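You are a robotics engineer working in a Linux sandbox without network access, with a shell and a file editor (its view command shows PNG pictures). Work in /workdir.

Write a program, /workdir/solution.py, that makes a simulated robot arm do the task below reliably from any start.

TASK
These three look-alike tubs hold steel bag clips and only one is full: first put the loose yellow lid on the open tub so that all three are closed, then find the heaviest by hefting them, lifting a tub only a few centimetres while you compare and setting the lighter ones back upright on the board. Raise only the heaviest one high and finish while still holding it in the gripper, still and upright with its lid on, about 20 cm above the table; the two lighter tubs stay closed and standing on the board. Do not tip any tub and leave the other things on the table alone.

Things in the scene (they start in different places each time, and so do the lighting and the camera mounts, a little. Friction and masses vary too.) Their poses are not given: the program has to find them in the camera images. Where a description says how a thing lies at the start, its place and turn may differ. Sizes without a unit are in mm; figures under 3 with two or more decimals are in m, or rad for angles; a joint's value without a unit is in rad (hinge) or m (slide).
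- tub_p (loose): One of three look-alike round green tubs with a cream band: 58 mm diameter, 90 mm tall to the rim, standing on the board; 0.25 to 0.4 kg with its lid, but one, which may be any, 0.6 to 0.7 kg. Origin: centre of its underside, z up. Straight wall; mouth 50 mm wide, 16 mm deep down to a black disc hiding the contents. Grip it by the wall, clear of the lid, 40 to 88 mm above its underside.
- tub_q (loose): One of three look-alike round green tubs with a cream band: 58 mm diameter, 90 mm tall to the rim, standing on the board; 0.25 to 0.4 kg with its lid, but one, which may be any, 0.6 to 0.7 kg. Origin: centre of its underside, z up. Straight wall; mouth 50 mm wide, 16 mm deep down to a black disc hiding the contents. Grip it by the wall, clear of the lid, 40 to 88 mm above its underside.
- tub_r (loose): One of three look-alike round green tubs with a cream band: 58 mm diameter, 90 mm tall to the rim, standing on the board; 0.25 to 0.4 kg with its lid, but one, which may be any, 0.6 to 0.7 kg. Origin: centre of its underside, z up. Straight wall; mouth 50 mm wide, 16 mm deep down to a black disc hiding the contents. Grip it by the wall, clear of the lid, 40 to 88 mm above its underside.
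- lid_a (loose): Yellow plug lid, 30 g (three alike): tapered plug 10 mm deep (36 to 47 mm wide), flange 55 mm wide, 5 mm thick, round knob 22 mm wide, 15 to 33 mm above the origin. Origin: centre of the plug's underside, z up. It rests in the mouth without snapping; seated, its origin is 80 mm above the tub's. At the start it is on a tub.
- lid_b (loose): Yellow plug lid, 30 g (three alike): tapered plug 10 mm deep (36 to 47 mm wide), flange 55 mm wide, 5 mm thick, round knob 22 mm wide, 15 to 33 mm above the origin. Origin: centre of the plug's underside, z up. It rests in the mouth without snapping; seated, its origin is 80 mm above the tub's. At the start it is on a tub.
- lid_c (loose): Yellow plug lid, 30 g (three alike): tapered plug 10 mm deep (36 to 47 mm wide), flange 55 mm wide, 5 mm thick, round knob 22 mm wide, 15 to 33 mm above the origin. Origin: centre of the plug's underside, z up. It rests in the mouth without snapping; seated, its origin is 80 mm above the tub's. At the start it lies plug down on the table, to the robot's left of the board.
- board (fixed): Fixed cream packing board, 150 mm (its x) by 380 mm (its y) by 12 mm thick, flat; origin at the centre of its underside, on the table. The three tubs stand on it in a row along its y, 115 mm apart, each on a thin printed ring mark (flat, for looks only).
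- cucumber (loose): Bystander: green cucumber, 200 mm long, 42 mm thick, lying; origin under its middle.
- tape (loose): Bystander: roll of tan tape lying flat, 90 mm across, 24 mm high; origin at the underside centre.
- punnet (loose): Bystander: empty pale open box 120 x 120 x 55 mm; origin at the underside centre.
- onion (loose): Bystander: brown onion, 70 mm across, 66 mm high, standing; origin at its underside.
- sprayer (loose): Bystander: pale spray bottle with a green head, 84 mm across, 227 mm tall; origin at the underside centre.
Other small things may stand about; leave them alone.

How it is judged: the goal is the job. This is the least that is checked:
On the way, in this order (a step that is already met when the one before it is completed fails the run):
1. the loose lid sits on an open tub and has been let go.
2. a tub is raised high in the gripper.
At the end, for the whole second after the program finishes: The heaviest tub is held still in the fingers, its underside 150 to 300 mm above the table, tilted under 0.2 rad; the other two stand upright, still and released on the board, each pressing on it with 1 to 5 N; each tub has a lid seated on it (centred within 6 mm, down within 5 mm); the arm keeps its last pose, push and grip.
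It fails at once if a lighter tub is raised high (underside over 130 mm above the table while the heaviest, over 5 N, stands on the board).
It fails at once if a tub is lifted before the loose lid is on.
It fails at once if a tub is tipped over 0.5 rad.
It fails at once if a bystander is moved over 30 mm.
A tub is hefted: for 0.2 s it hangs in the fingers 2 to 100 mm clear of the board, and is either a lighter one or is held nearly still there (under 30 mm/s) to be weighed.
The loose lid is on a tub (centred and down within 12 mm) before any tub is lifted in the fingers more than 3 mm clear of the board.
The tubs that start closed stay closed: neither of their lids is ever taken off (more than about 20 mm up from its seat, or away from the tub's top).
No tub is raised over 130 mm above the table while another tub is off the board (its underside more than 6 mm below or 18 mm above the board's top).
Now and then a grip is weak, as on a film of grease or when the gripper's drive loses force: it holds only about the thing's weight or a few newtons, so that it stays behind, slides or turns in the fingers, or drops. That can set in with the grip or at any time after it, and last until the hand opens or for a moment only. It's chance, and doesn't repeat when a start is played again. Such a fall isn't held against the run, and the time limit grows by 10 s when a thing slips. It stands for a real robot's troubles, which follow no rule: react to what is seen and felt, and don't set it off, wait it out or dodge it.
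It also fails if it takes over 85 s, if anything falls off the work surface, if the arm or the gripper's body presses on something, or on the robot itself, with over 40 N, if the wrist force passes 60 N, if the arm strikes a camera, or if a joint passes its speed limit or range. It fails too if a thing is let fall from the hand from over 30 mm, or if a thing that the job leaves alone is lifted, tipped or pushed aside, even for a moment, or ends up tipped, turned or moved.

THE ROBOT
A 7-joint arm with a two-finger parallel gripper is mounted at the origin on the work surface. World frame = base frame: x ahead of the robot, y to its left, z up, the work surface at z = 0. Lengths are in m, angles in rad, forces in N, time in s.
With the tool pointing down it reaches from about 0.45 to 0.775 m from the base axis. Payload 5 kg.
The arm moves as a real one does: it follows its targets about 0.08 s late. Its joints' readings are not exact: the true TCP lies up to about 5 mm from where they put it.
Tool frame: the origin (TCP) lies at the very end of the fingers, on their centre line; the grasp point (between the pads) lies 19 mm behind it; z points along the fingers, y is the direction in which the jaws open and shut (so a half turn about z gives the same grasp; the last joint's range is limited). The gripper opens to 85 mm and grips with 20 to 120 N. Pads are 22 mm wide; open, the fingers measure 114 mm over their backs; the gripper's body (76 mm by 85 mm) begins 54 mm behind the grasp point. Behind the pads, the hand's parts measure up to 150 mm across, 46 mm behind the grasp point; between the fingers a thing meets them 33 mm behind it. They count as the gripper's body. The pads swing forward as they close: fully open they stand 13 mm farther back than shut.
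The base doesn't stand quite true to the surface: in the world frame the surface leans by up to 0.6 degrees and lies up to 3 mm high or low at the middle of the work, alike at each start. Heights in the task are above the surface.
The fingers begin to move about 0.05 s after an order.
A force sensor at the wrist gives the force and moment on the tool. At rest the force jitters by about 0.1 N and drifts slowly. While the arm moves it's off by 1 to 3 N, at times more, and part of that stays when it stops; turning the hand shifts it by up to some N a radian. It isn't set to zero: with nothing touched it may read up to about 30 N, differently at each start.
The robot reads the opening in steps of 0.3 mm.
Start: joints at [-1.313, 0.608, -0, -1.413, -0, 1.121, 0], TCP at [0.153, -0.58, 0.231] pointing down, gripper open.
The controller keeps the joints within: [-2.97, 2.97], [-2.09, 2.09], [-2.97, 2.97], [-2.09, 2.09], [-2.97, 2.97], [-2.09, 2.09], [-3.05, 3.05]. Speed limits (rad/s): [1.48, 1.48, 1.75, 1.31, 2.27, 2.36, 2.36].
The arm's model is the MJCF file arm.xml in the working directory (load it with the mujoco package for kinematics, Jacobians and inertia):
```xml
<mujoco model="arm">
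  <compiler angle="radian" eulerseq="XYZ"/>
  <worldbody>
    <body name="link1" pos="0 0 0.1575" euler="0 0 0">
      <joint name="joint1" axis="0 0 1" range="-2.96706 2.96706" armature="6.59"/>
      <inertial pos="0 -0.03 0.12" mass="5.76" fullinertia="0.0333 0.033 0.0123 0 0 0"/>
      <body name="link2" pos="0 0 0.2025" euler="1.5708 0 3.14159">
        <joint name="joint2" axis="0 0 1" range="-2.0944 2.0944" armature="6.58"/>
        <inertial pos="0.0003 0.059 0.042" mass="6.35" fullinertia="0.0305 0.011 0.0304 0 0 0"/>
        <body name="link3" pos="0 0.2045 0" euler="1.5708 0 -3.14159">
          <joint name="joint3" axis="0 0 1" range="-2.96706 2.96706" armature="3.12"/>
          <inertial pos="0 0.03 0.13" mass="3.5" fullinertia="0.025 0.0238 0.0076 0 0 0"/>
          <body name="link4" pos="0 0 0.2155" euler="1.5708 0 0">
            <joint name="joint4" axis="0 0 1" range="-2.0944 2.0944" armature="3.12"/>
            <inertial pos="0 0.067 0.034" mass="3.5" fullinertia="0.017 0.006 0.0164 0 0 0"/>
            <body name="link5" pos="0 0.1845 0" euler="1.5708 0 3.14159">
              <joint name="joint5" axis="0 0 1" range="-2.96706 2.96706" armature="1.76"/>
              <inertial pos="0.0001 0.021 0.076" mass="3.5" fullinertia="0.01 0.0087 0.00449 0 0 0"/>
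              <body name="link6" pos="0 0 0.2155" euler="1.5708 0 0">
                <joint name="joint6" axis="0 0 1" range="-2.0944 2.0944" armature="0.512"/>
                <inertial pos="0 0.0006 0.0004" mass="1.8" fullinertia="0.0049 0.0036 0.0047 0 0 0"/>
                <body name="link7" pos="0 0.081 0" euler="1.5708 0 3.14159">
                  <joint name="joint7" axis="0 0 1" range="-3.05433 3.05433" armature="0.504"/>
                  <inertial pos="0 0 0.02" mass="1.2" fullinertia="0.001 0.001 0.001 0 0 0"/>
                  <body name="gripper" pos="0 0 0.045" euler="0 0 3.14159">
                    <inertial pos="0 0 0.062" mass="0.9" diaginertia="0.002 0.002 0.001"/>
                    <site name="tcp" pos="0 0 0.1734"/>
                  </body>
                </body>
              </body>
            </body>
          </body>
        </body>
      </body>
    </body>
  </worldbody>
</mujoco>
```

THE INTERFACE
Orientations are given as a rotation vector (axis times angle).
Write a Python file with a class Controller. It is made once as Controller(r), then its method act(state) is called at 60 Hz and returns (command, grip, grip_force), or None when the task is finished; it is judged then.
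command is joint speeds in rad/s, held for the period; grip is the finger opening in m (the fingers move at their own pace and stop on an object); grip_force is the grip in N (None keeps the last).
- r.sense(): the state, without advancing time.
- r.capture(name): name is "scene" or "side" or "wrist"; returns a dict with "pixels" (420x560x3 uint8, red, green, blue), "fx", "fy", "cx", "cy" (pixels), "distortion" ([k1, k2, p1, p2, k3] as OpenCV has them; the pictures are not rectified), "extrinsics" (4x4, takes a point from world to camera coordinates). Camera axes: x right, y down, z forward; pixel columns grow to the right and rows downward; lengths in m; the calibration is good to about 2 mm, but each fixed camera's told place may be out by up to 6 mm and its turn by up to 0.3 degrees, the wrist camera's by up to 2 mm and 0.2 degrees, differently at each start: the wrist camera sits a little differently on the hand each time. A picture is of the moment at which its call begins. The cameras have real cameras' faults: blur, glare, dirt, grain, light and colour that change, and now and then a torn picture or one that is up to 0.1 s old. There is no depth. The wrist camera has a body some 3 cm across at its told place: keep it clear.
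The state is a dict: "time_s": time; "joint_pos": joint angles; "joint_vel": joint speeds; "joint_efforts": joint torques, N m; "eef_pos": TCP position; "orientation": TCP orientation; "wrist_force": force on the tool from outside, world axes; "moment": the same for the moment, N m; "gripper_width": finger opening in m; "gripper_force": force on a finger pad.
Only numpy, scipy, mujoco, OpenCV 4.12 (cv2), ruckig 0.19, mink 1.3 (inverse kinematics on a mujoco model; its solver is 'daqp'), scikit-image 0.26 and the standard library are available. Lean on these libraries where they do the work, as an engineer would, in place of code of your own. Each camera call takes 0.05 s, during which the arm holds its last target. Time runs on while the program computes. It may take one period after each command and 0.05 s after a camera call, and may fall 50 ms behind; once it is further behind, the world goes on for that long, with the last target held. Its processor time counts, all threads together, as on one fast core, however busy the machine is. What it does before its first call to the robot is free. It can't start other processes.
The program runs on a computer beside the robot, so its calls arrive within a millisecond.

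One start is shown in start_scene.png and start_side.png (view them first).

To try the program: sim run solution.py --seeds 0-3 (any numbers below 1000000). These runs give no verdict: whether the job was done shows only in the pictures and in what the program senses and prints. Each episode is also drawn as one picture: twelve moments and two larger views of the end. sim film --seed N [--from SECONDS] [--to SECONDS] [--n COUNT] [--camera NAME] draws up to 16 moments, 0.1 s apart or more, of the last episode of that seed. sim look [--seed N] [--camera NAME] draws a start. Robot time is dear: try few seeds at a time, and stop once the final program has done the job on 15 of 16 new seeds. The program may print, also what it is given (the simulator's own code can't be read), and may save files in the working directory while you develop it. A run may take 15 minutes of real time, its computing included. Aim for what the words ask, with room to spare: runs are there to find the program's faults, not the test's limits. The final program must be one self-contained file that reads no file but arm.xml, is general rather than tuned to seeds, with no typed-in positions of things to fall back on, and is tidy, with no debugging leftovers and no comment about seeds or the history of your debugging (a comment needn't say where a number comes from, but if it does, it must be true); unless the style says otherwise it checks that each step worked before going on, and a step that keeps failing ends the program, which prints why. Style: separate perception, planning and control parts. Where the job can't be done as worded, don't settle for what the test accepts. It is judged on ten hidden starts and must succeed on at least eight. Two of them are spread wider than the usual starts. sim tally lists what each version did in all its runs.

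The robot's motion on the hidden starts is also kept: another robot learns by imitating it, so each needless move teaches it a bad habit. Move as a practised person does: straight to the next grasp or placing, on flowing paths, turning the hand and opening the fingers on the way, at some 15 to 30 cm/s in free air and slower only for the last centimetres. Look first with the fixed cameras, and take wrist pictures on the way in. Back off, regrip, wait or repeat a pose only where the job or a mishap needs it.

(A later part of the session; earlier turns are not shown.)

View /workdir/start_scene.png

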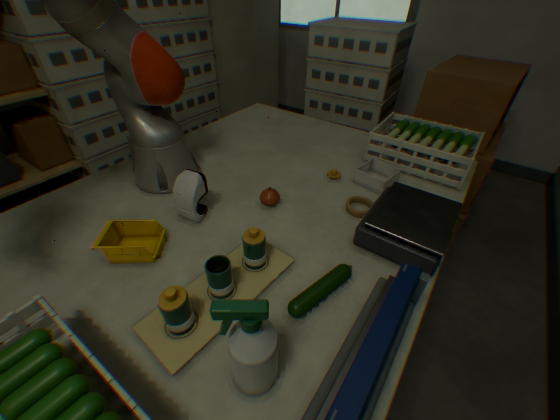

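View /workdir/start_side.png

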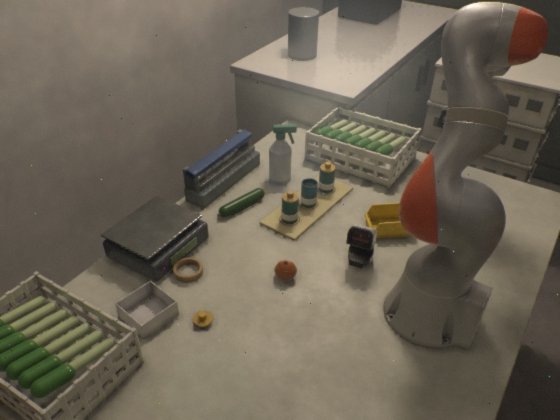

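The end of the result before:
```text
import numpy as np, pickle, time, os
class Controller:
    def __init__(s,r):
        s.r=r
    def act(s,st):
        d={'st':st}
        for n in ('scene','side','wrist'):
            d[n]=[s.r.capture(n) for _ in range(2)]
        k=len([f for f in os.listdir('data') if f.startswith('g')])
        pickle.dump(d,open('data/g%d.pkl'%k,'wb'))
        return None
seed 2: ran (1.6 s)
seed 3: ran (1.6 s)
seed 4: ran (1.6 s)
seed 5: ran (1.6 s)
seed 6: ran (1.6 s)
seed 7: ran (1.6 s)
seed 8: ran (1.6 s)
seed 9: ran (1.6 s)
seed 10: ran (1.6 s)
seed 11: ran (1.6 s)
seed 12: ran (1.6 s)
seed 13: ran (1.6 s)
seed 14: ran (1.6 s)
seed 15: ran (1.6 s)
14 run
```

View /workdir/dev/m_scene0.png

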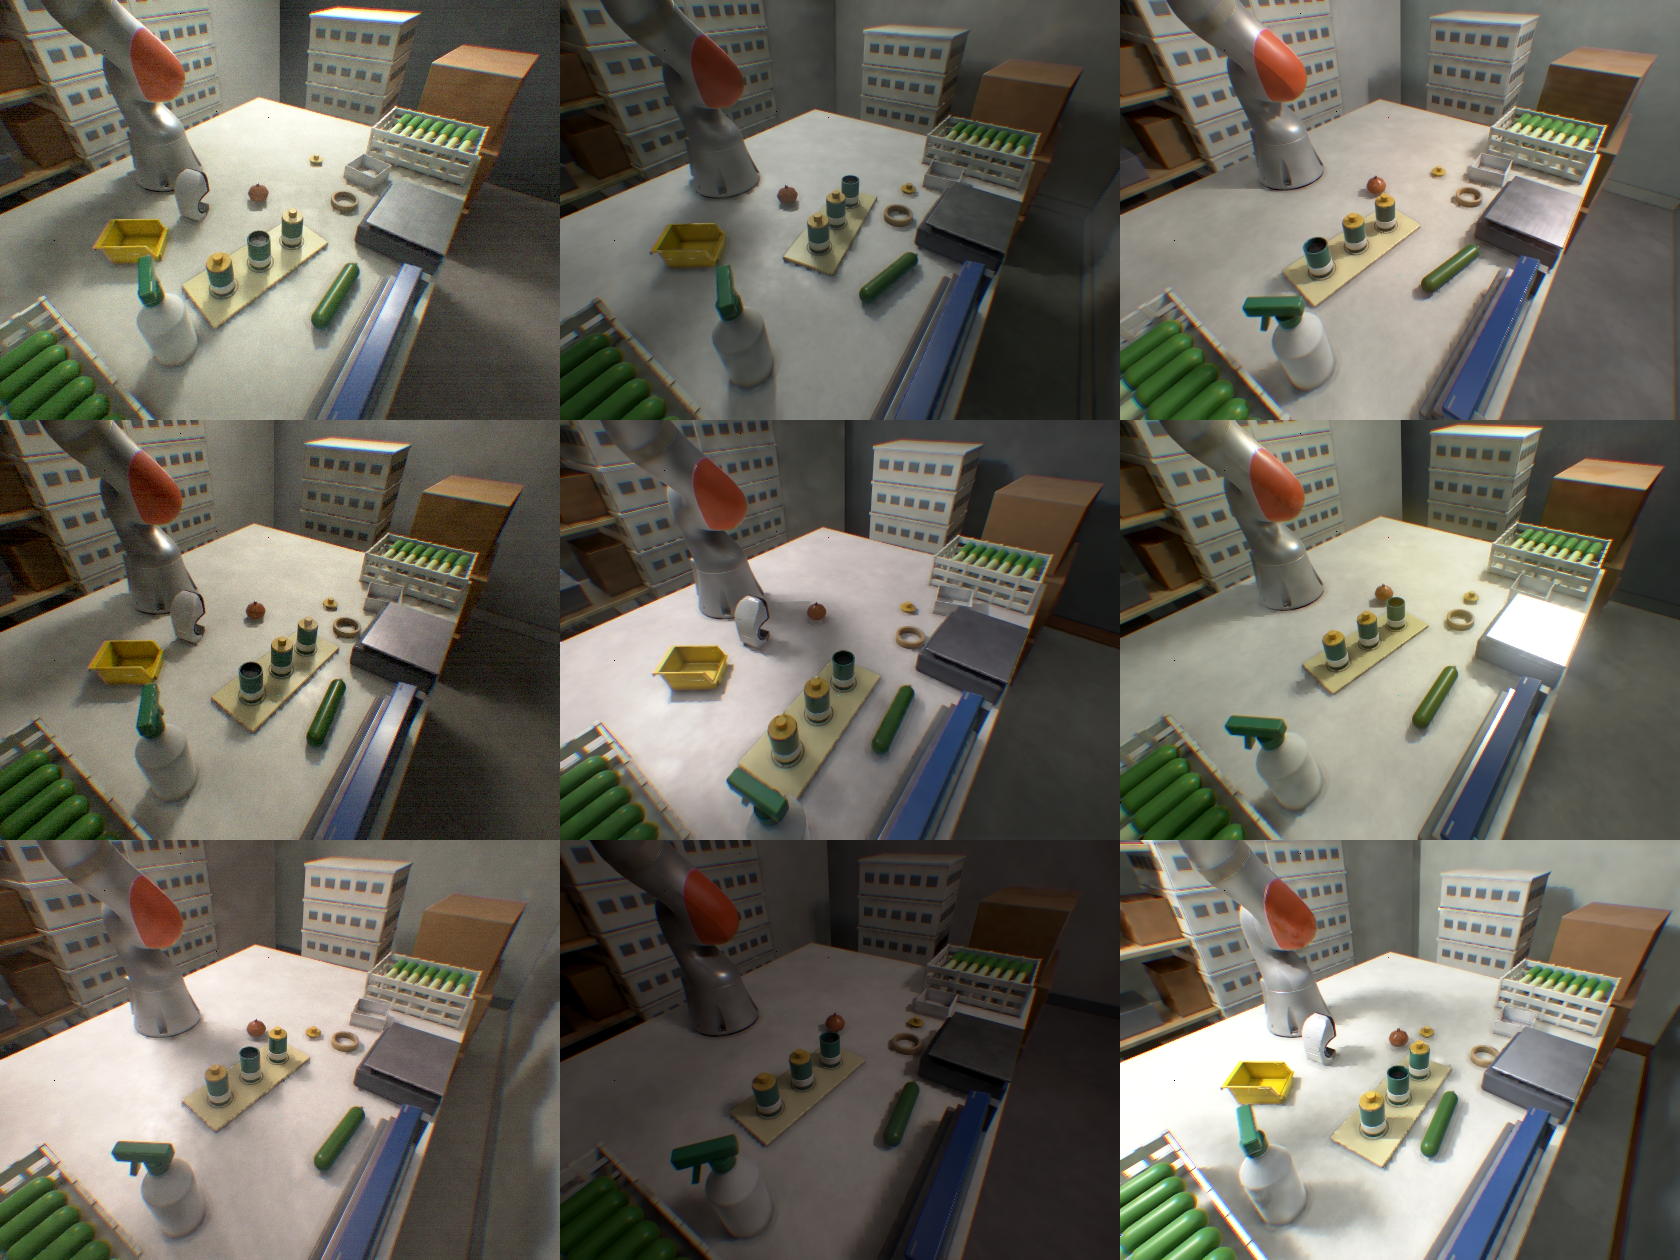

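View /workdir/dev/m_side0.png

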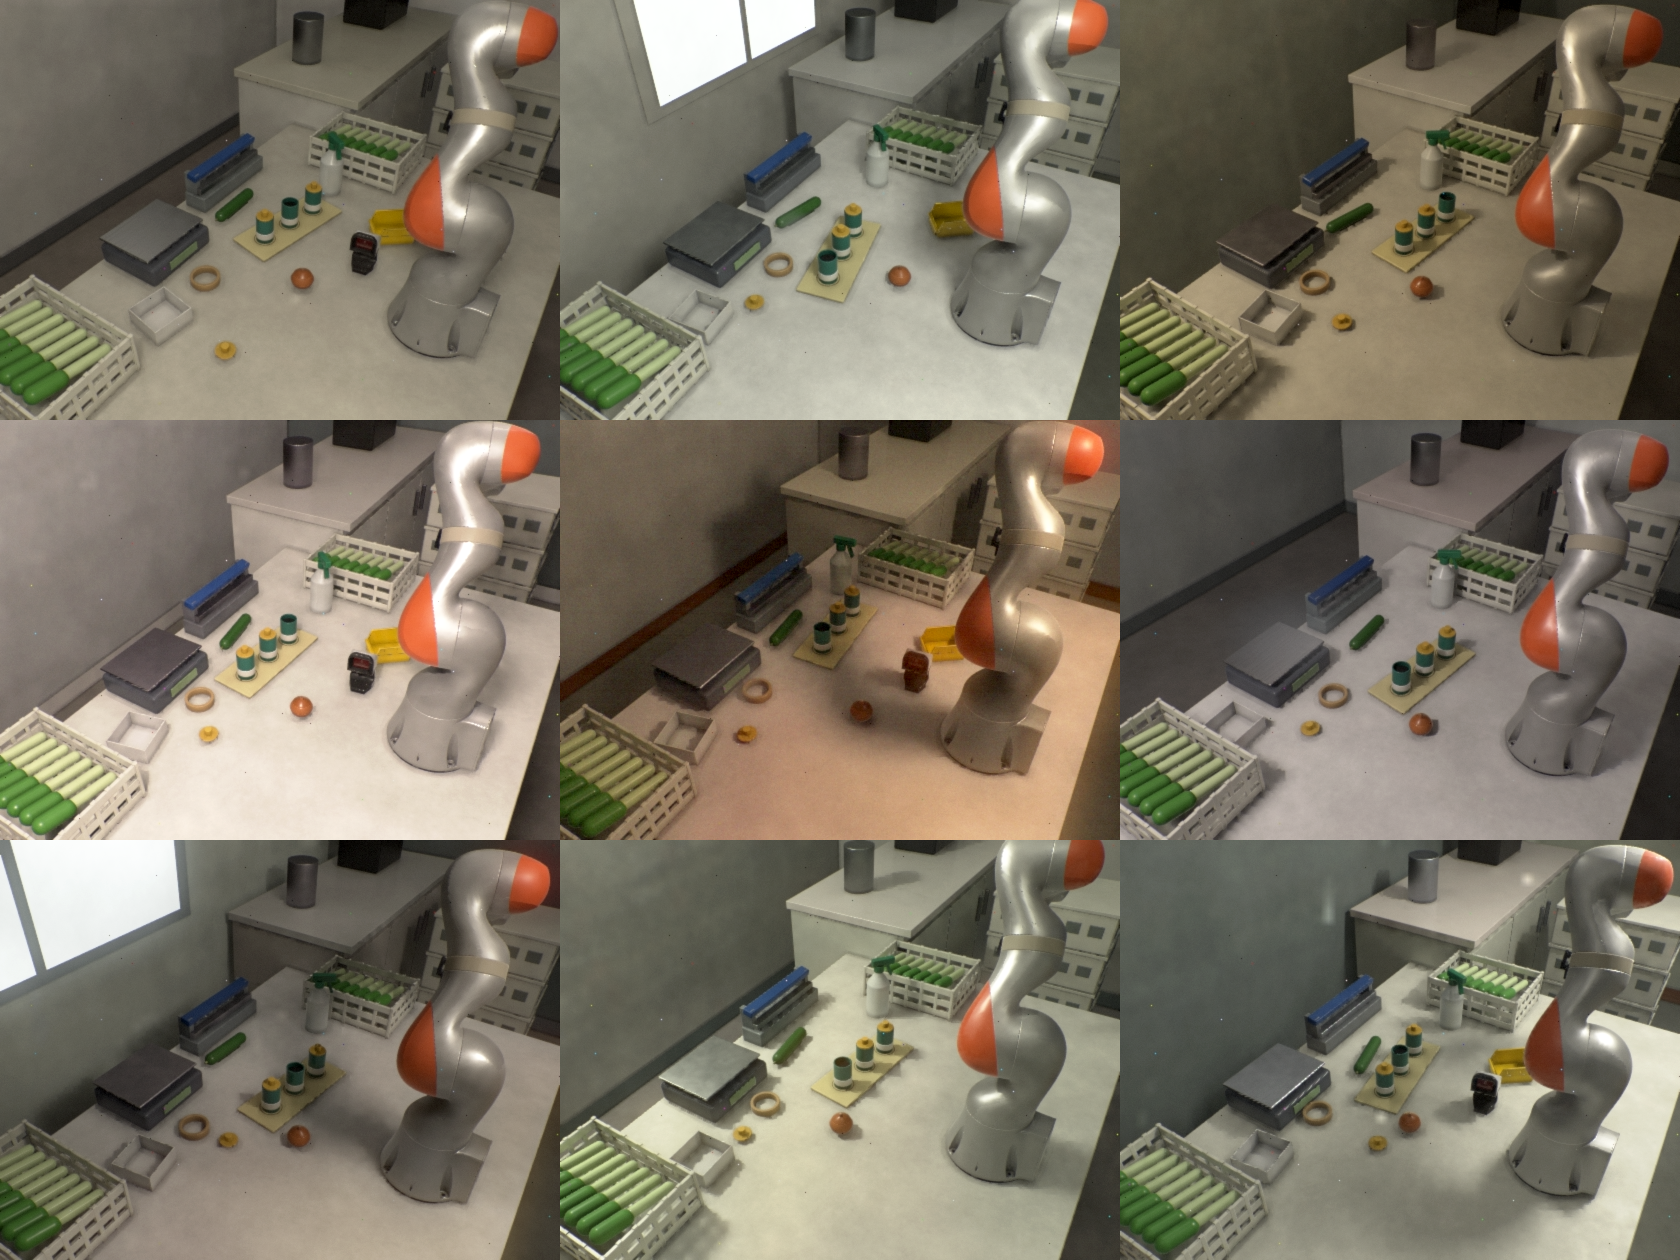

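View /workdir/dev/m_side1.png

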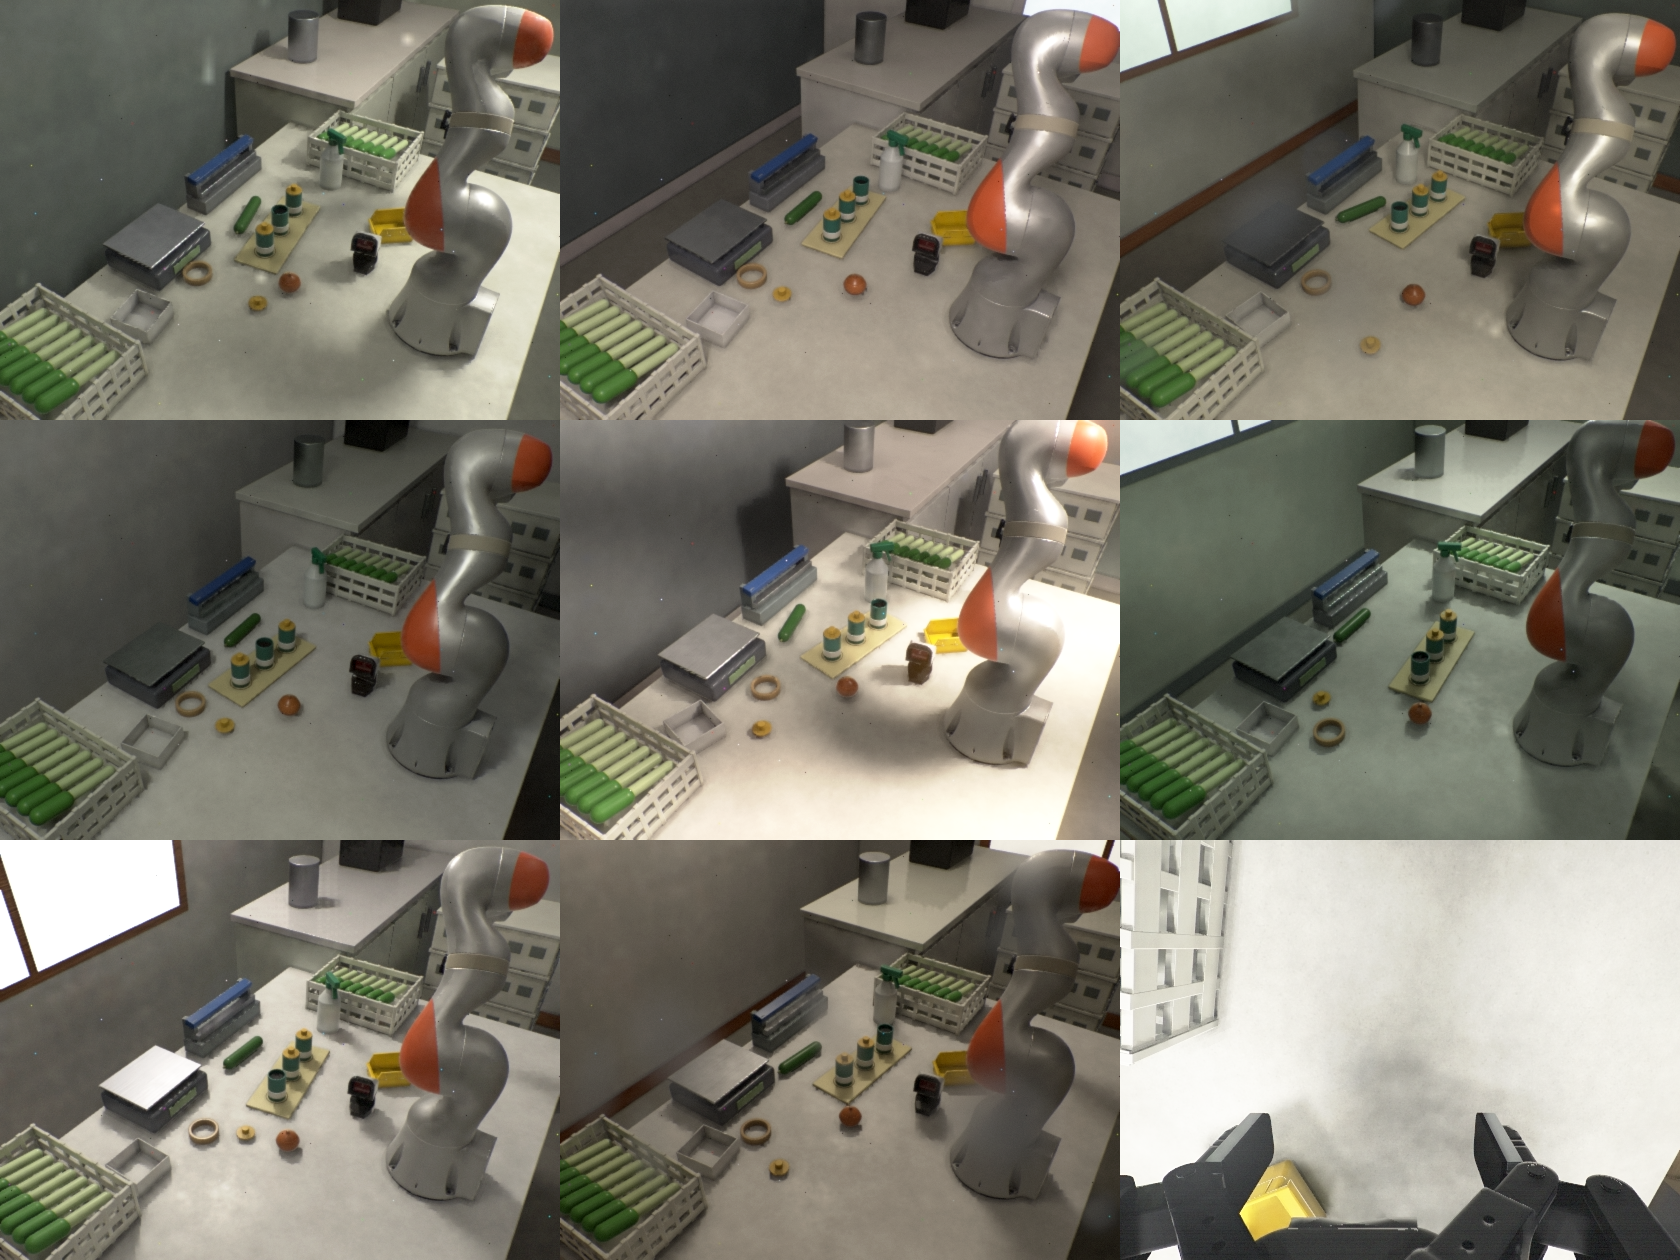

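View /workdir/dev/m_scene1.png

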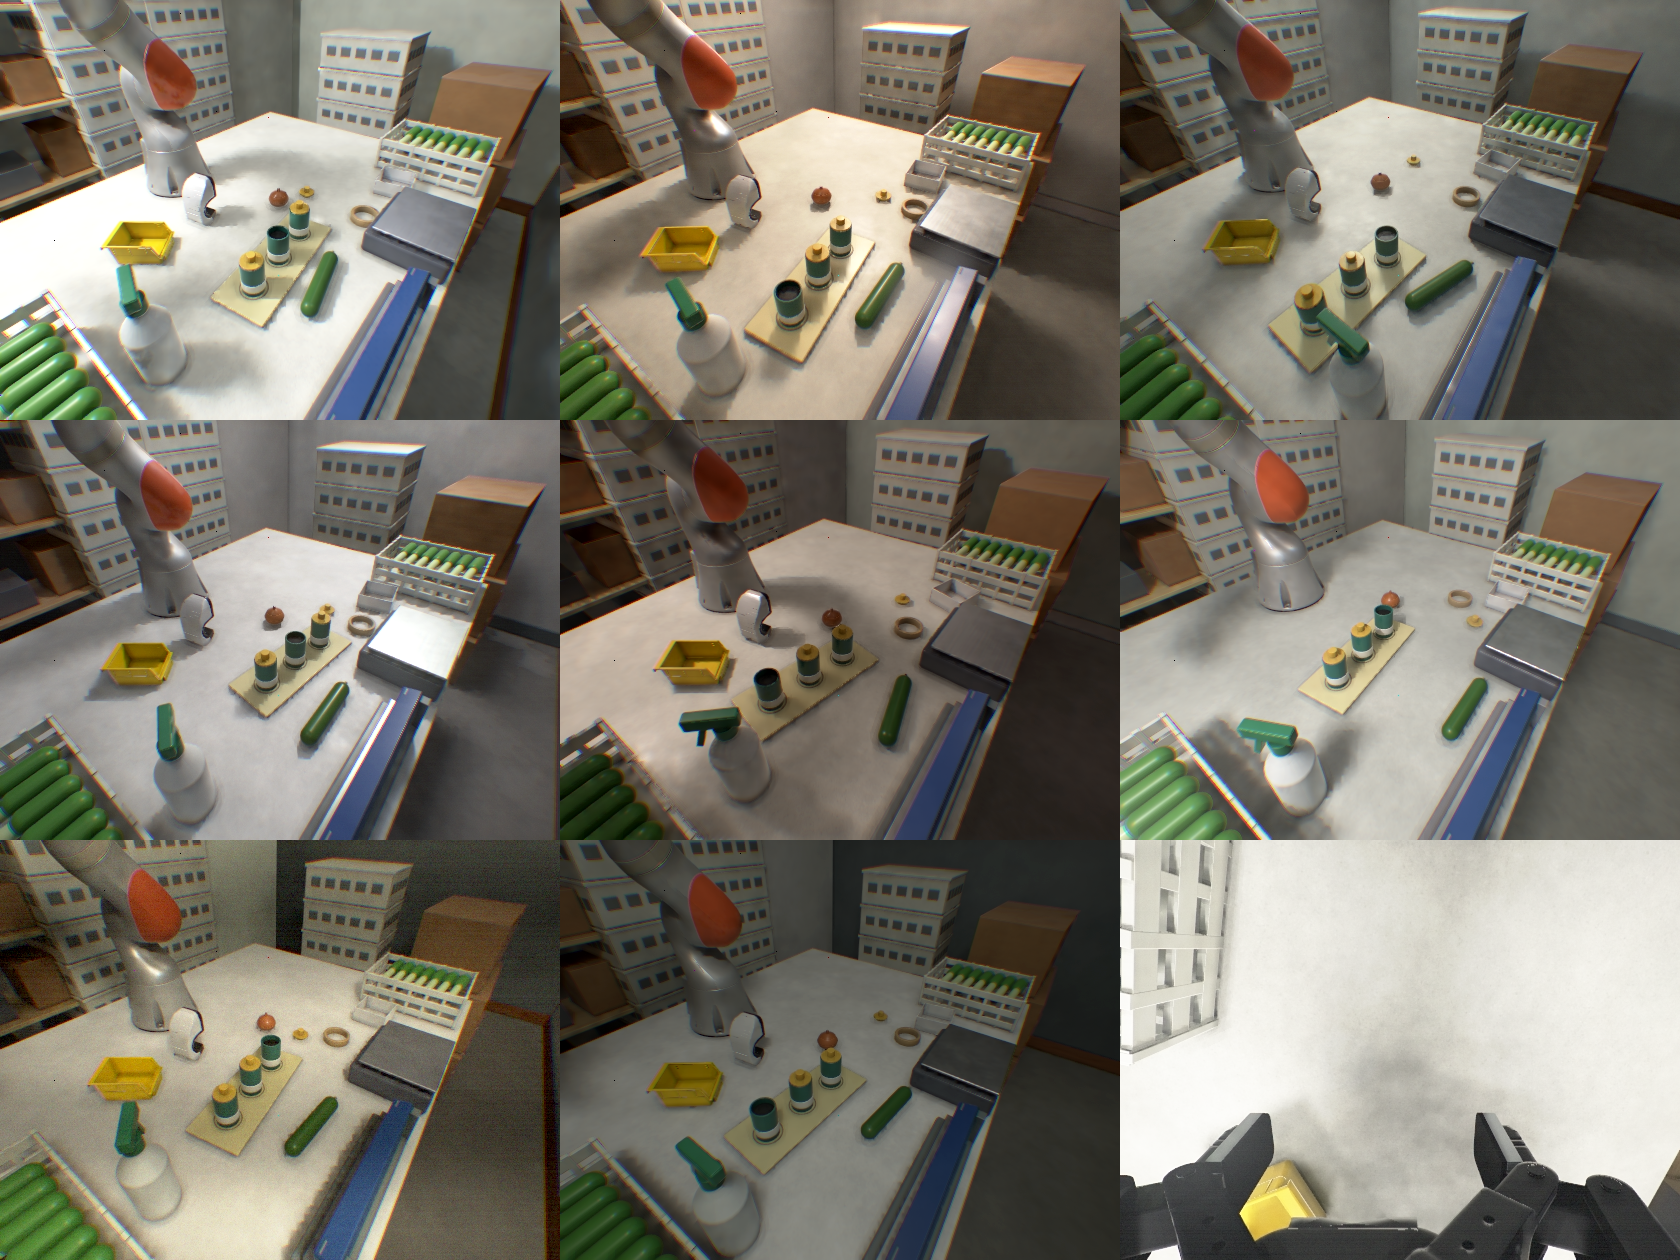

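```bash
cd /workdir; cat > dev/top.py <<'E'
import pickle,cv2,numpy as np
def proj(c,P):
    E=c['extrinsics'];K=np.array([[c['fx'],0,c['cx']],[0,c['fy'],c['cy']],[0,0,1]])
    return cv2.projectPoints(P.reshape(-1,3),cv2.Rodrigues(E[:3,:3])[0],E[:3,3],K,c['distortion'])[0].reshape(P.shape[:-1]+(2,))
rows=[]
for k in range(16):
    d=pickle.load(open(f'data/g{k}.pkl','rb'))
    X,Y=np.meshgrid(np.arange(.9,.1,-.0033),np.arange(.7,-.7,-.0033),indexing='ij')
    c=d['side'][0]
    uv=proj(c,np.stack([X,Y,0*X],-1)).astype('f4')
    im=cv2.remap(c['pixels'],uv[...,0],uv[...,1],1)
    im=np.clip(im/np.median(im.reshape(-1,3),0)*170,0,255).astype('u1')
    for r in (.45,.6,.775): cv2.circle(im,(int(.7/.0033),int(.9/.0033)),int(r/.0033),(255,0,0),1)
    for y in np.arange(-.6,.7,.2): cv2.line(im,(int((.7-y)/.0033),0),(int((.7-y)/.0033),300),(0,0,255),1)
    rows.append(im)
cv2.imwrite('dev/top.png',np.vstack([np.hstack(rows[i*4:i*4+4]) for i in range(4)])[...,::-1])
o=[]
for k in (2,4,7,12):
    d=pickle.load(open(f'data/g{k}.pkl','rb'))
    o.append(np.hstack([cv2.resize(d['side'][0]['pixels'][170:340,160:370],None,fx=3,fy=3,interpolation=2),cv2.resize(d['scene'][0]['pixels'][160:330,160:370],None,fx=3,fy=3,interpolation=2)]))
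cv2.imwrite('dev/z.png',np.vstack(o[:3])[...,::-1])
E
python dev/top.py
```

View /workdir/dev/top.png

View /workdir/dev/z.png

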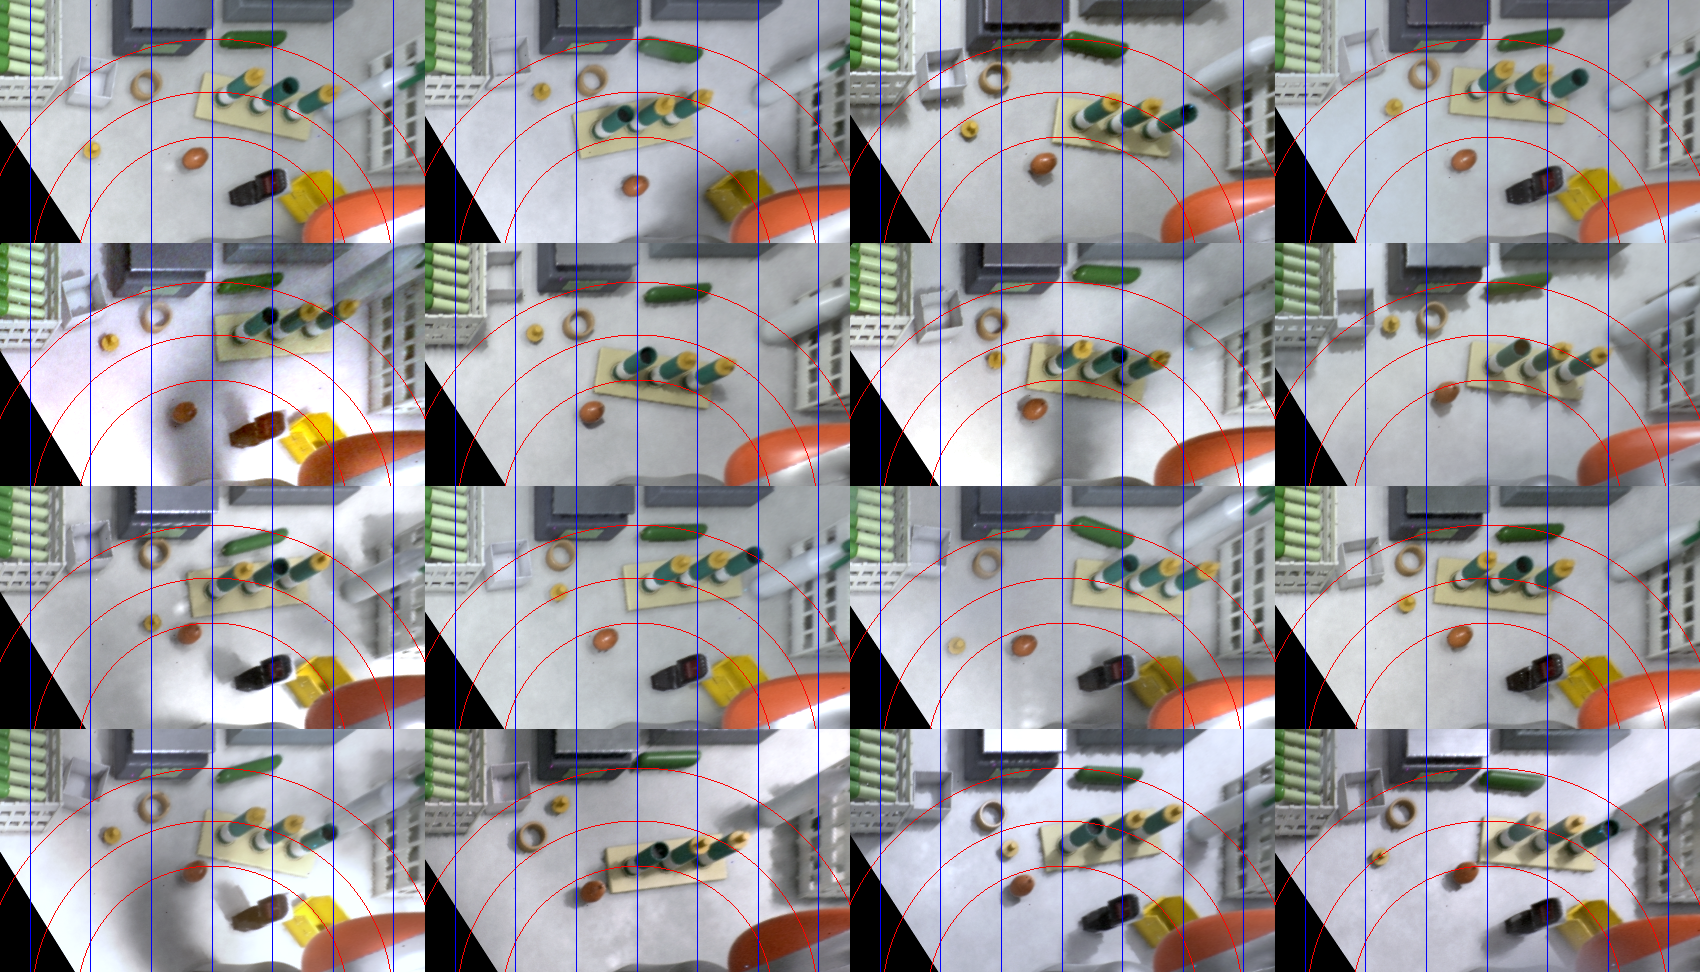

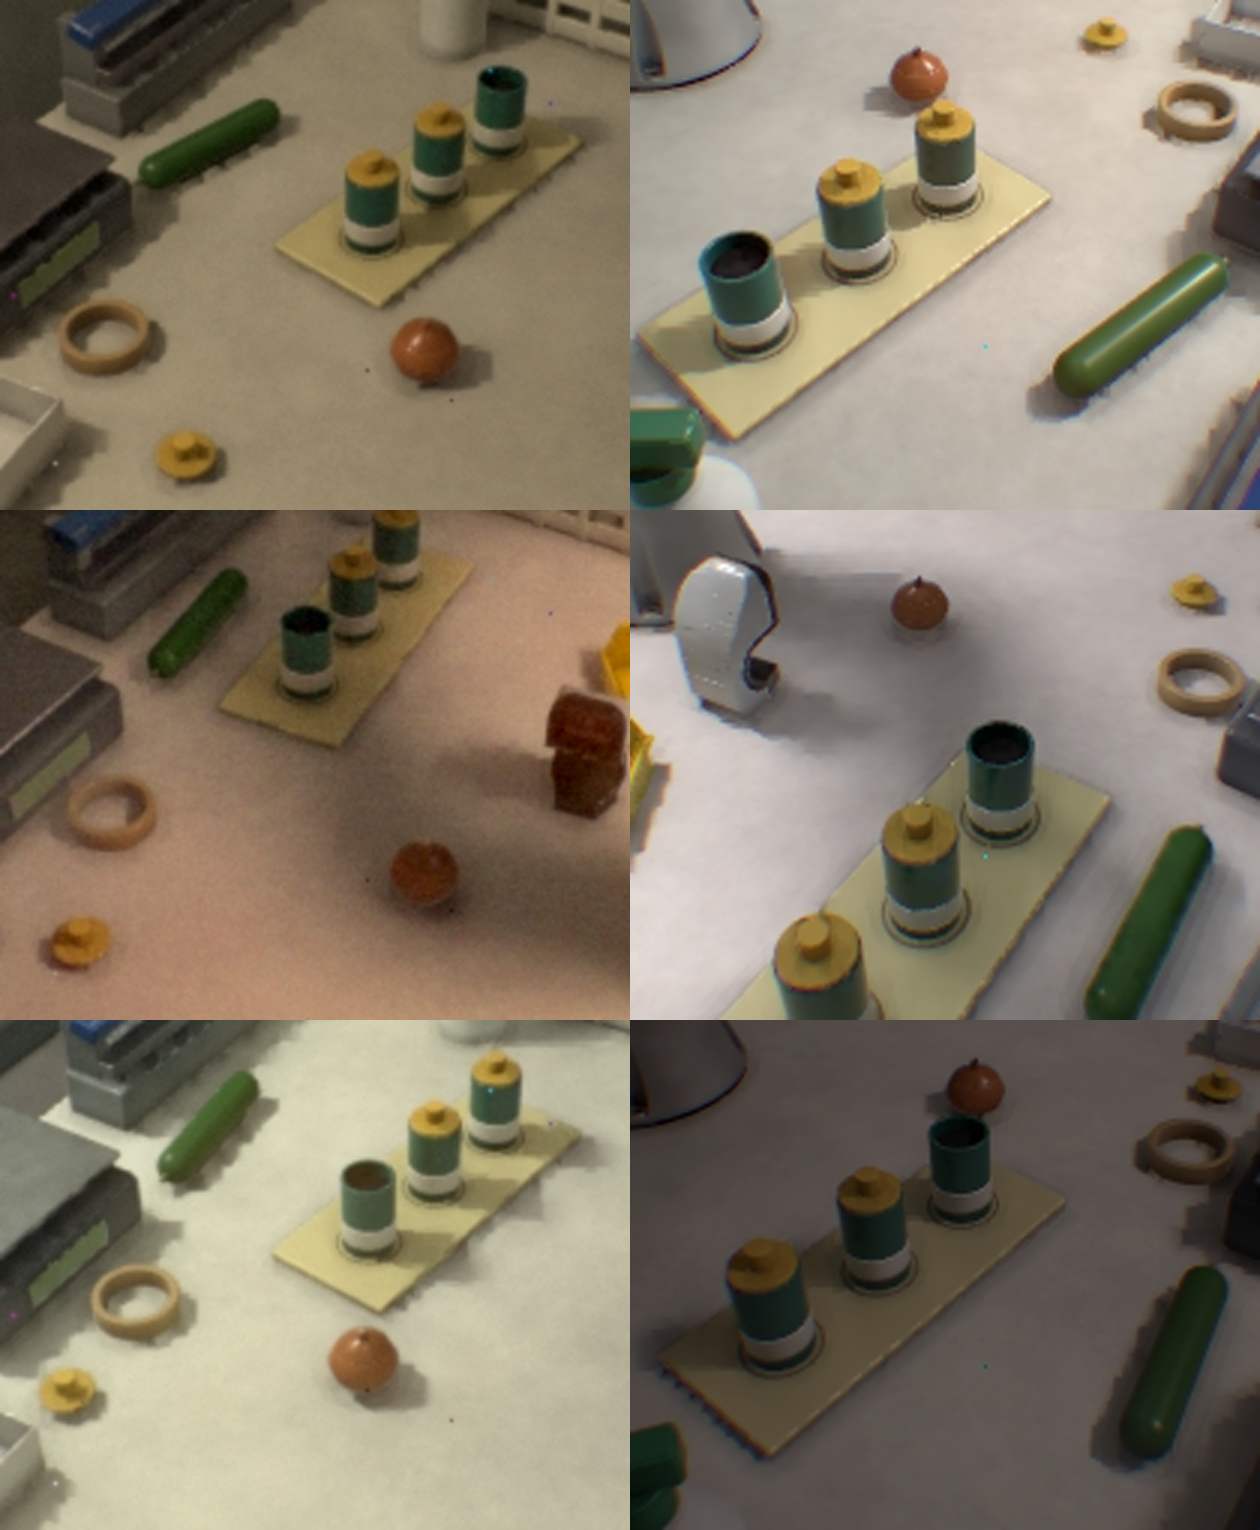

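```bash
cd /workdir; cat > dev/perc.py <<'E'
import numpy as np, cv2
from scipy import ndimage
BOARD_TOP=.012; TUB_R=.029; TUB_H=.09; PITCH=.115
class View:
    def __init__(s,shot):
        s.pixels=shot['pixels']; E=shot['extrinsics']; s.R,s.t=E[:3,:3],E[:3,3]; s.eye=-s.R.T@s.t
        s.K=np.array([[shot['fx'],0,shot['cx']],[0,shot['fy'],shot['cy']],[0,0,1]]); s.dist=np.asarray(shot['distortion'],float)
        rgb=cv2.GaussianBlur(s.pixels.astype('f4'),(0,0),.8)
        X,Y=np.meshgrid(np.arange(.2,.75,.02),np.arange(-.45,.5,.02))
        tab=s.sample(rgb,np.stack([X,Y,0*X],-1)).reshape(-1,3)
        tab=tab[(tab.max(1)<250)&(tab.min(1)>5)]
        lt=np.log(tab); cast=np.median(lt-lt[:,1:2],0); lev=np.median(tab[:,1])
        L=np.log(rgb*np.exp(-cast).astype('f4')+.06*lev)
        s.a=L[...,0]-L[...,1]; s.b=L[...,1]-L[...,2]; s.l=L[...,1]-np.log(lev)
        s.green=np.clip((-s.a-.04)/.2,0,1)*np.clip((.5-s.b)/.2,0,1)
        s.yellow=np.clip((s.b-.2)/.45,0,1)*np.clip((s.a+.02)/.1,0,1)*np.clip((s.b-s.a)/.2,0,1)
    def project(s,P):
        c=P@s.R.T+s.t; x,y=c[...,0]/c[...,2],c[...,1]/c[...,2]
        k1,k2,p1,p2,k3=s.dist; r2=x*x+y*y; g=1+r2*(k1+r2*(k2+r2*k3))
        return np.stack([s.K[0,0]*(x*g+2*p1*x*y+p2*(r2+2*x*x))+s.K[0,2],s.K[1,1]*(y*g+p1*(r2+2*y*y)+2*p2*x*y)+s.K[1,2]],-1)
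    def sample(s,img,P):
        uv=s.project(P).astype('f4')
        return cv2.remap(img,uv,None,cv2.INTER_LINEAR)
    def probe(s,img,G,offs):
        d=s.eye[:2]-G; d/=np.linalg.norm(d,axis=-1,keepdims=True); n=d[...,::-1]*[-1,1]
        return np.mean([s.sample(img,np.dstack([G+f*d+l*n,np.full(G.shape[:2],z)])) for f,l,z in offs],0)
ST=.004
GRID=np.stack(np.meshgrid(np.arange(.2,.85,ST),np.arange(-.55,.7,ST),indexing='ij'),-1)
def ring(r,z,angs): return [(r*np.cos(a),r*np.sin(a),z) for a in np.radians(angs)]
def tubs(vs):
    sc=0
    for v in vs:
        wall=sum([ring(TUB_R,BOARD_TOP+z,(-50,0,50)) for z in (.042,.06,.08)],[])
        off=ring(TUB_R,BOARD_TOP+.022,(-40,0,40))+ring(.039,BOARD_TOP+.06,(-90,90))
        sc=sc+v.probe(v.green,GRID,wall)-v.probe(v.green,GRID,off)
    sc=(sc/len(vs)).astype('f4'); best=(-9,)
    for yaw in np.arange(-np.pi/2,np.pi/2,.025):
        d=PITCH*np.array([-np.sin(yaw),np.cos(yaw)])
        tot=sc+sum(cv2.warpAffine(sc,np.array([[1,0,k*d[1]/ST],[0,1,k*d[0]/ST]]),sc.shape[::-1]) for k in(-1,1))
        i=np.unravel_index(tot.argmax(),tot.shape)
        if tot[i]>best[0]: best=(tot[i],GRID[i]+np.outer([-1,0,1],d),yaw)
    xy=best[1]
    y=np.mean([v.probe(v.yellow,xy[None],ring(.014,.107,range(0,360,45)))[0] for v in vs],0)
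    return best[0]/3,xy,best[2],y
def lid(vs,xy):
    S=[v.probe(v.yellow,GRID,ring(.018,.015,range(0,360,45))+[(0,0,.015),(0,0,.03)])-v.probe(v.yellow,GRID,ring(.042,.015,range(0,360,30))) for v in vs]
    sc=np.mean(S,0)
    sc[(np.linalg.norm(GRID[:,:,None]-xy,axis=-1).min(-1)<.085)|(GRID[...,1]<xy[1,1])]=0
    i=np.unravel_index(sc.argmax(),sc.shape); b=sc[i]
    sc[np.linalg.norm(GRID-GRID[i],axis=-1)<.04]=0
    j=np.unravel_index(sc.argmax(),sc.shape)
    return GRID[i],b,[s[i] for s in S],GRID[j],sc[j]
def head(vs):
    s=np.min([v.sample(v.green,np.dstack([GRID,np.full(GRID.shape[:2],.215)])) for v in vs],0)
    s=cv2.blur(s,(5,5)); i=np.unravel_index(s.argmax(),s.shape)
    return GRID[i],s[i],GRID[s>.5]
if __name__=='__main__':
    import pickle,time
    np.set_printoptions(precision=3,suppress=True,linewidth=200)
    o=[]
    for k in range(16):
        d=pickle.load(open(f'data/g{k}.pkl','rb')); t=time.process_time()
        vs=[View(d[n][0]) for n in('scene','side')]
        q,xy,yaw,y=tubs(vs); l=lid(vs,xy); h=head(vs)
        print(k,'%.2f'%q,xy[1],'%.2f'%yaw,y,l[0],'%.2f'%l[1],np.array(l[2]),l[3],'%.2f'%l[4],h[0],'%.2f'%h[1],len(h[2]),'%.3f'%np.linalg.norm(h[2][:,None]-xy,axis=-1).min(),'t%.2f'%(time.process_time()-t))
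        for v in vs:
            im=(np.dstack([v.yellow,v.green,0*v.green])*200).astype('u1')+v.pixels//5
            for P in [np.r_[p,.107] for p in xy]+[np.r_[l[0],.02],np.r_[h[0],.215]]:
                cv2.circle(im,tuple(v.project(P).round().astype(int)),2,(255,255,255),-1)
            o.append(im[110:390,130:410])
    cv2.imwrite('dev/o.png',np.vstack([np.hstack(o[i*8:i*8+8]) for i in range(4)])[...,::-1])
E
python dev/perc.py
```

View /workdir/dev/o.png

```text
0 0.76 [ 0.548 -0.142] -0.22 [0.792 0.    0.459] [0.4   0.406] 0.57 [0.154 0.986] [ 0.636 -0.122] 0.50 [ 0.564 -0.434] 0.92 113 0.133 t0.34
1 0.74 [0.488 0.018] 0.20 [0.653 0.689 0.   ] [0.592 0.322] 0.77 [0.604 0.935] [0.616 0.29 ] 0.05 [ 0.596 -0.422] 0.98 167 0.290 t0.43
2 0.62 [ 0.476 -0.158] -0.15 [0.    0.997 0.994] [0.468 0.31 ] 0.83 [0.784 0.872] [ 0.404 -0.086] 0.50 [ 0.644 -0.454] 0.84 126 0.223 t0.51
3 0.80 [ 0.58  -0.066] -0.10 [0.01  0.713 0.541] [0.54  0.314] 0.65 [0.433 0.874] [ 0.664 -0.042] 0.48 [ 0.58  -0.426] 0.95 141 0.212 t0.33
4 0.58 [ 0.596 -0.202] 0.08 [0.816 0.94  0.   ] [0.564 0.342] 0.93 [0.872 0.986] [0.34  0.102] 0.45 [ 0.708 -0.45 ] 0.86 123 0.144 t0.35
5 0.58 [ 0.452 -0.054] -0.17 [0.954 0.95  0.253] [0.588 0.342] 0.65 [0.518 0.773] [0.356 0.026] 0.49 [ 0.624 -0.454] 0.83 172 0.310 t0.31
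6 0.63 [ 0.464 -0.074] -0.15 [0.715 0.    0.964] [0.508 0.226] 0.92 [0.856 0.992] [ 0.544 -0.042] 0.46 [ 0.572 -0.462] 0.92 161 0.281 t0.45
7 0.65 [ 0.468 -0.122] -0.15 [0.882 0.977 0.13 ] [0.624 0.322] 0.82 [0.958 0.685] [ 0.392 -0.046] 0.49 [ 0.596 -0.43 ] 0.88 123 0.233 t0.35
8 0.67 [ 0.572 -0.102] 0.13 [0.861 0.    0.861] [0.448 0.206] 0.64 [0.511 0.769] [0.492 0.11 ] 0.49 [ 0.544 -0.446] 0.99 124 0.220 t0.31
9 0.63 [ 0.588 -0.154] 0.13 [0.06  0.635 0.51 ] [0.544 0.266] 0.59 [0.296 0.879] [0.504 0.034] 0.24 [ 0.532 -0.43 ] 0.86 111 0.164 t0.29
10 0.71 [ 0.568 -0.23 ] -0.10 [0.779 0.396 0.   ] [ 0.232 -0.226] 0.40 [0.399 0.398] [0.38  0.342] 0.28 [ 0.712 -0.398] 0.99 154 0.093 t0.26
11 0.74 [ 0.568 -0.014] -0.10 [0.977 0.002 0.851] [0.508 0.274] 0.66 [0.344 0.974] [0.648 0.018] 0.49 [ 0.64 -0.45] 0.96 126 0.283 t0.28
12 0.60 [ 0.508 -0.146] -0.22 [0.    0.859 0.902] [0.532 0.33 ] 0.72 [0.828 0.608] [0.472 0.05 ] 0.50 [ 0.572 -0.414] 0.88 191 0.167 t0.37
13 0.76 [ 0.448 -0.094] 0.10 [0.587 0.761 0.001] [0.64  0.262] 0.57 [0.187 0.959] [ 0.368 -0.034] 0.22 [ 0.612 -0.446] 1.00 186 0.261 t0.29
14 0.69 [ 0.52  -0.114] 0.15 [0.882 0.886 0.012] [0.496 0.182] 0.68 [0.988 0.364] [ 0.448 -0.066] 0.16 [ 0.54  -0.434] 0.93 144 0.187 t0.28
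15 0.72 [ 0.52  -0.166] -0.10 [0.    0.738 0.516] [0.48 0.35] 0.59 [0.903 0.271] [ 0.456 -0.098] 0.49 [ 0.58  -0.466] 0.97 145 0.181 t0.39
```

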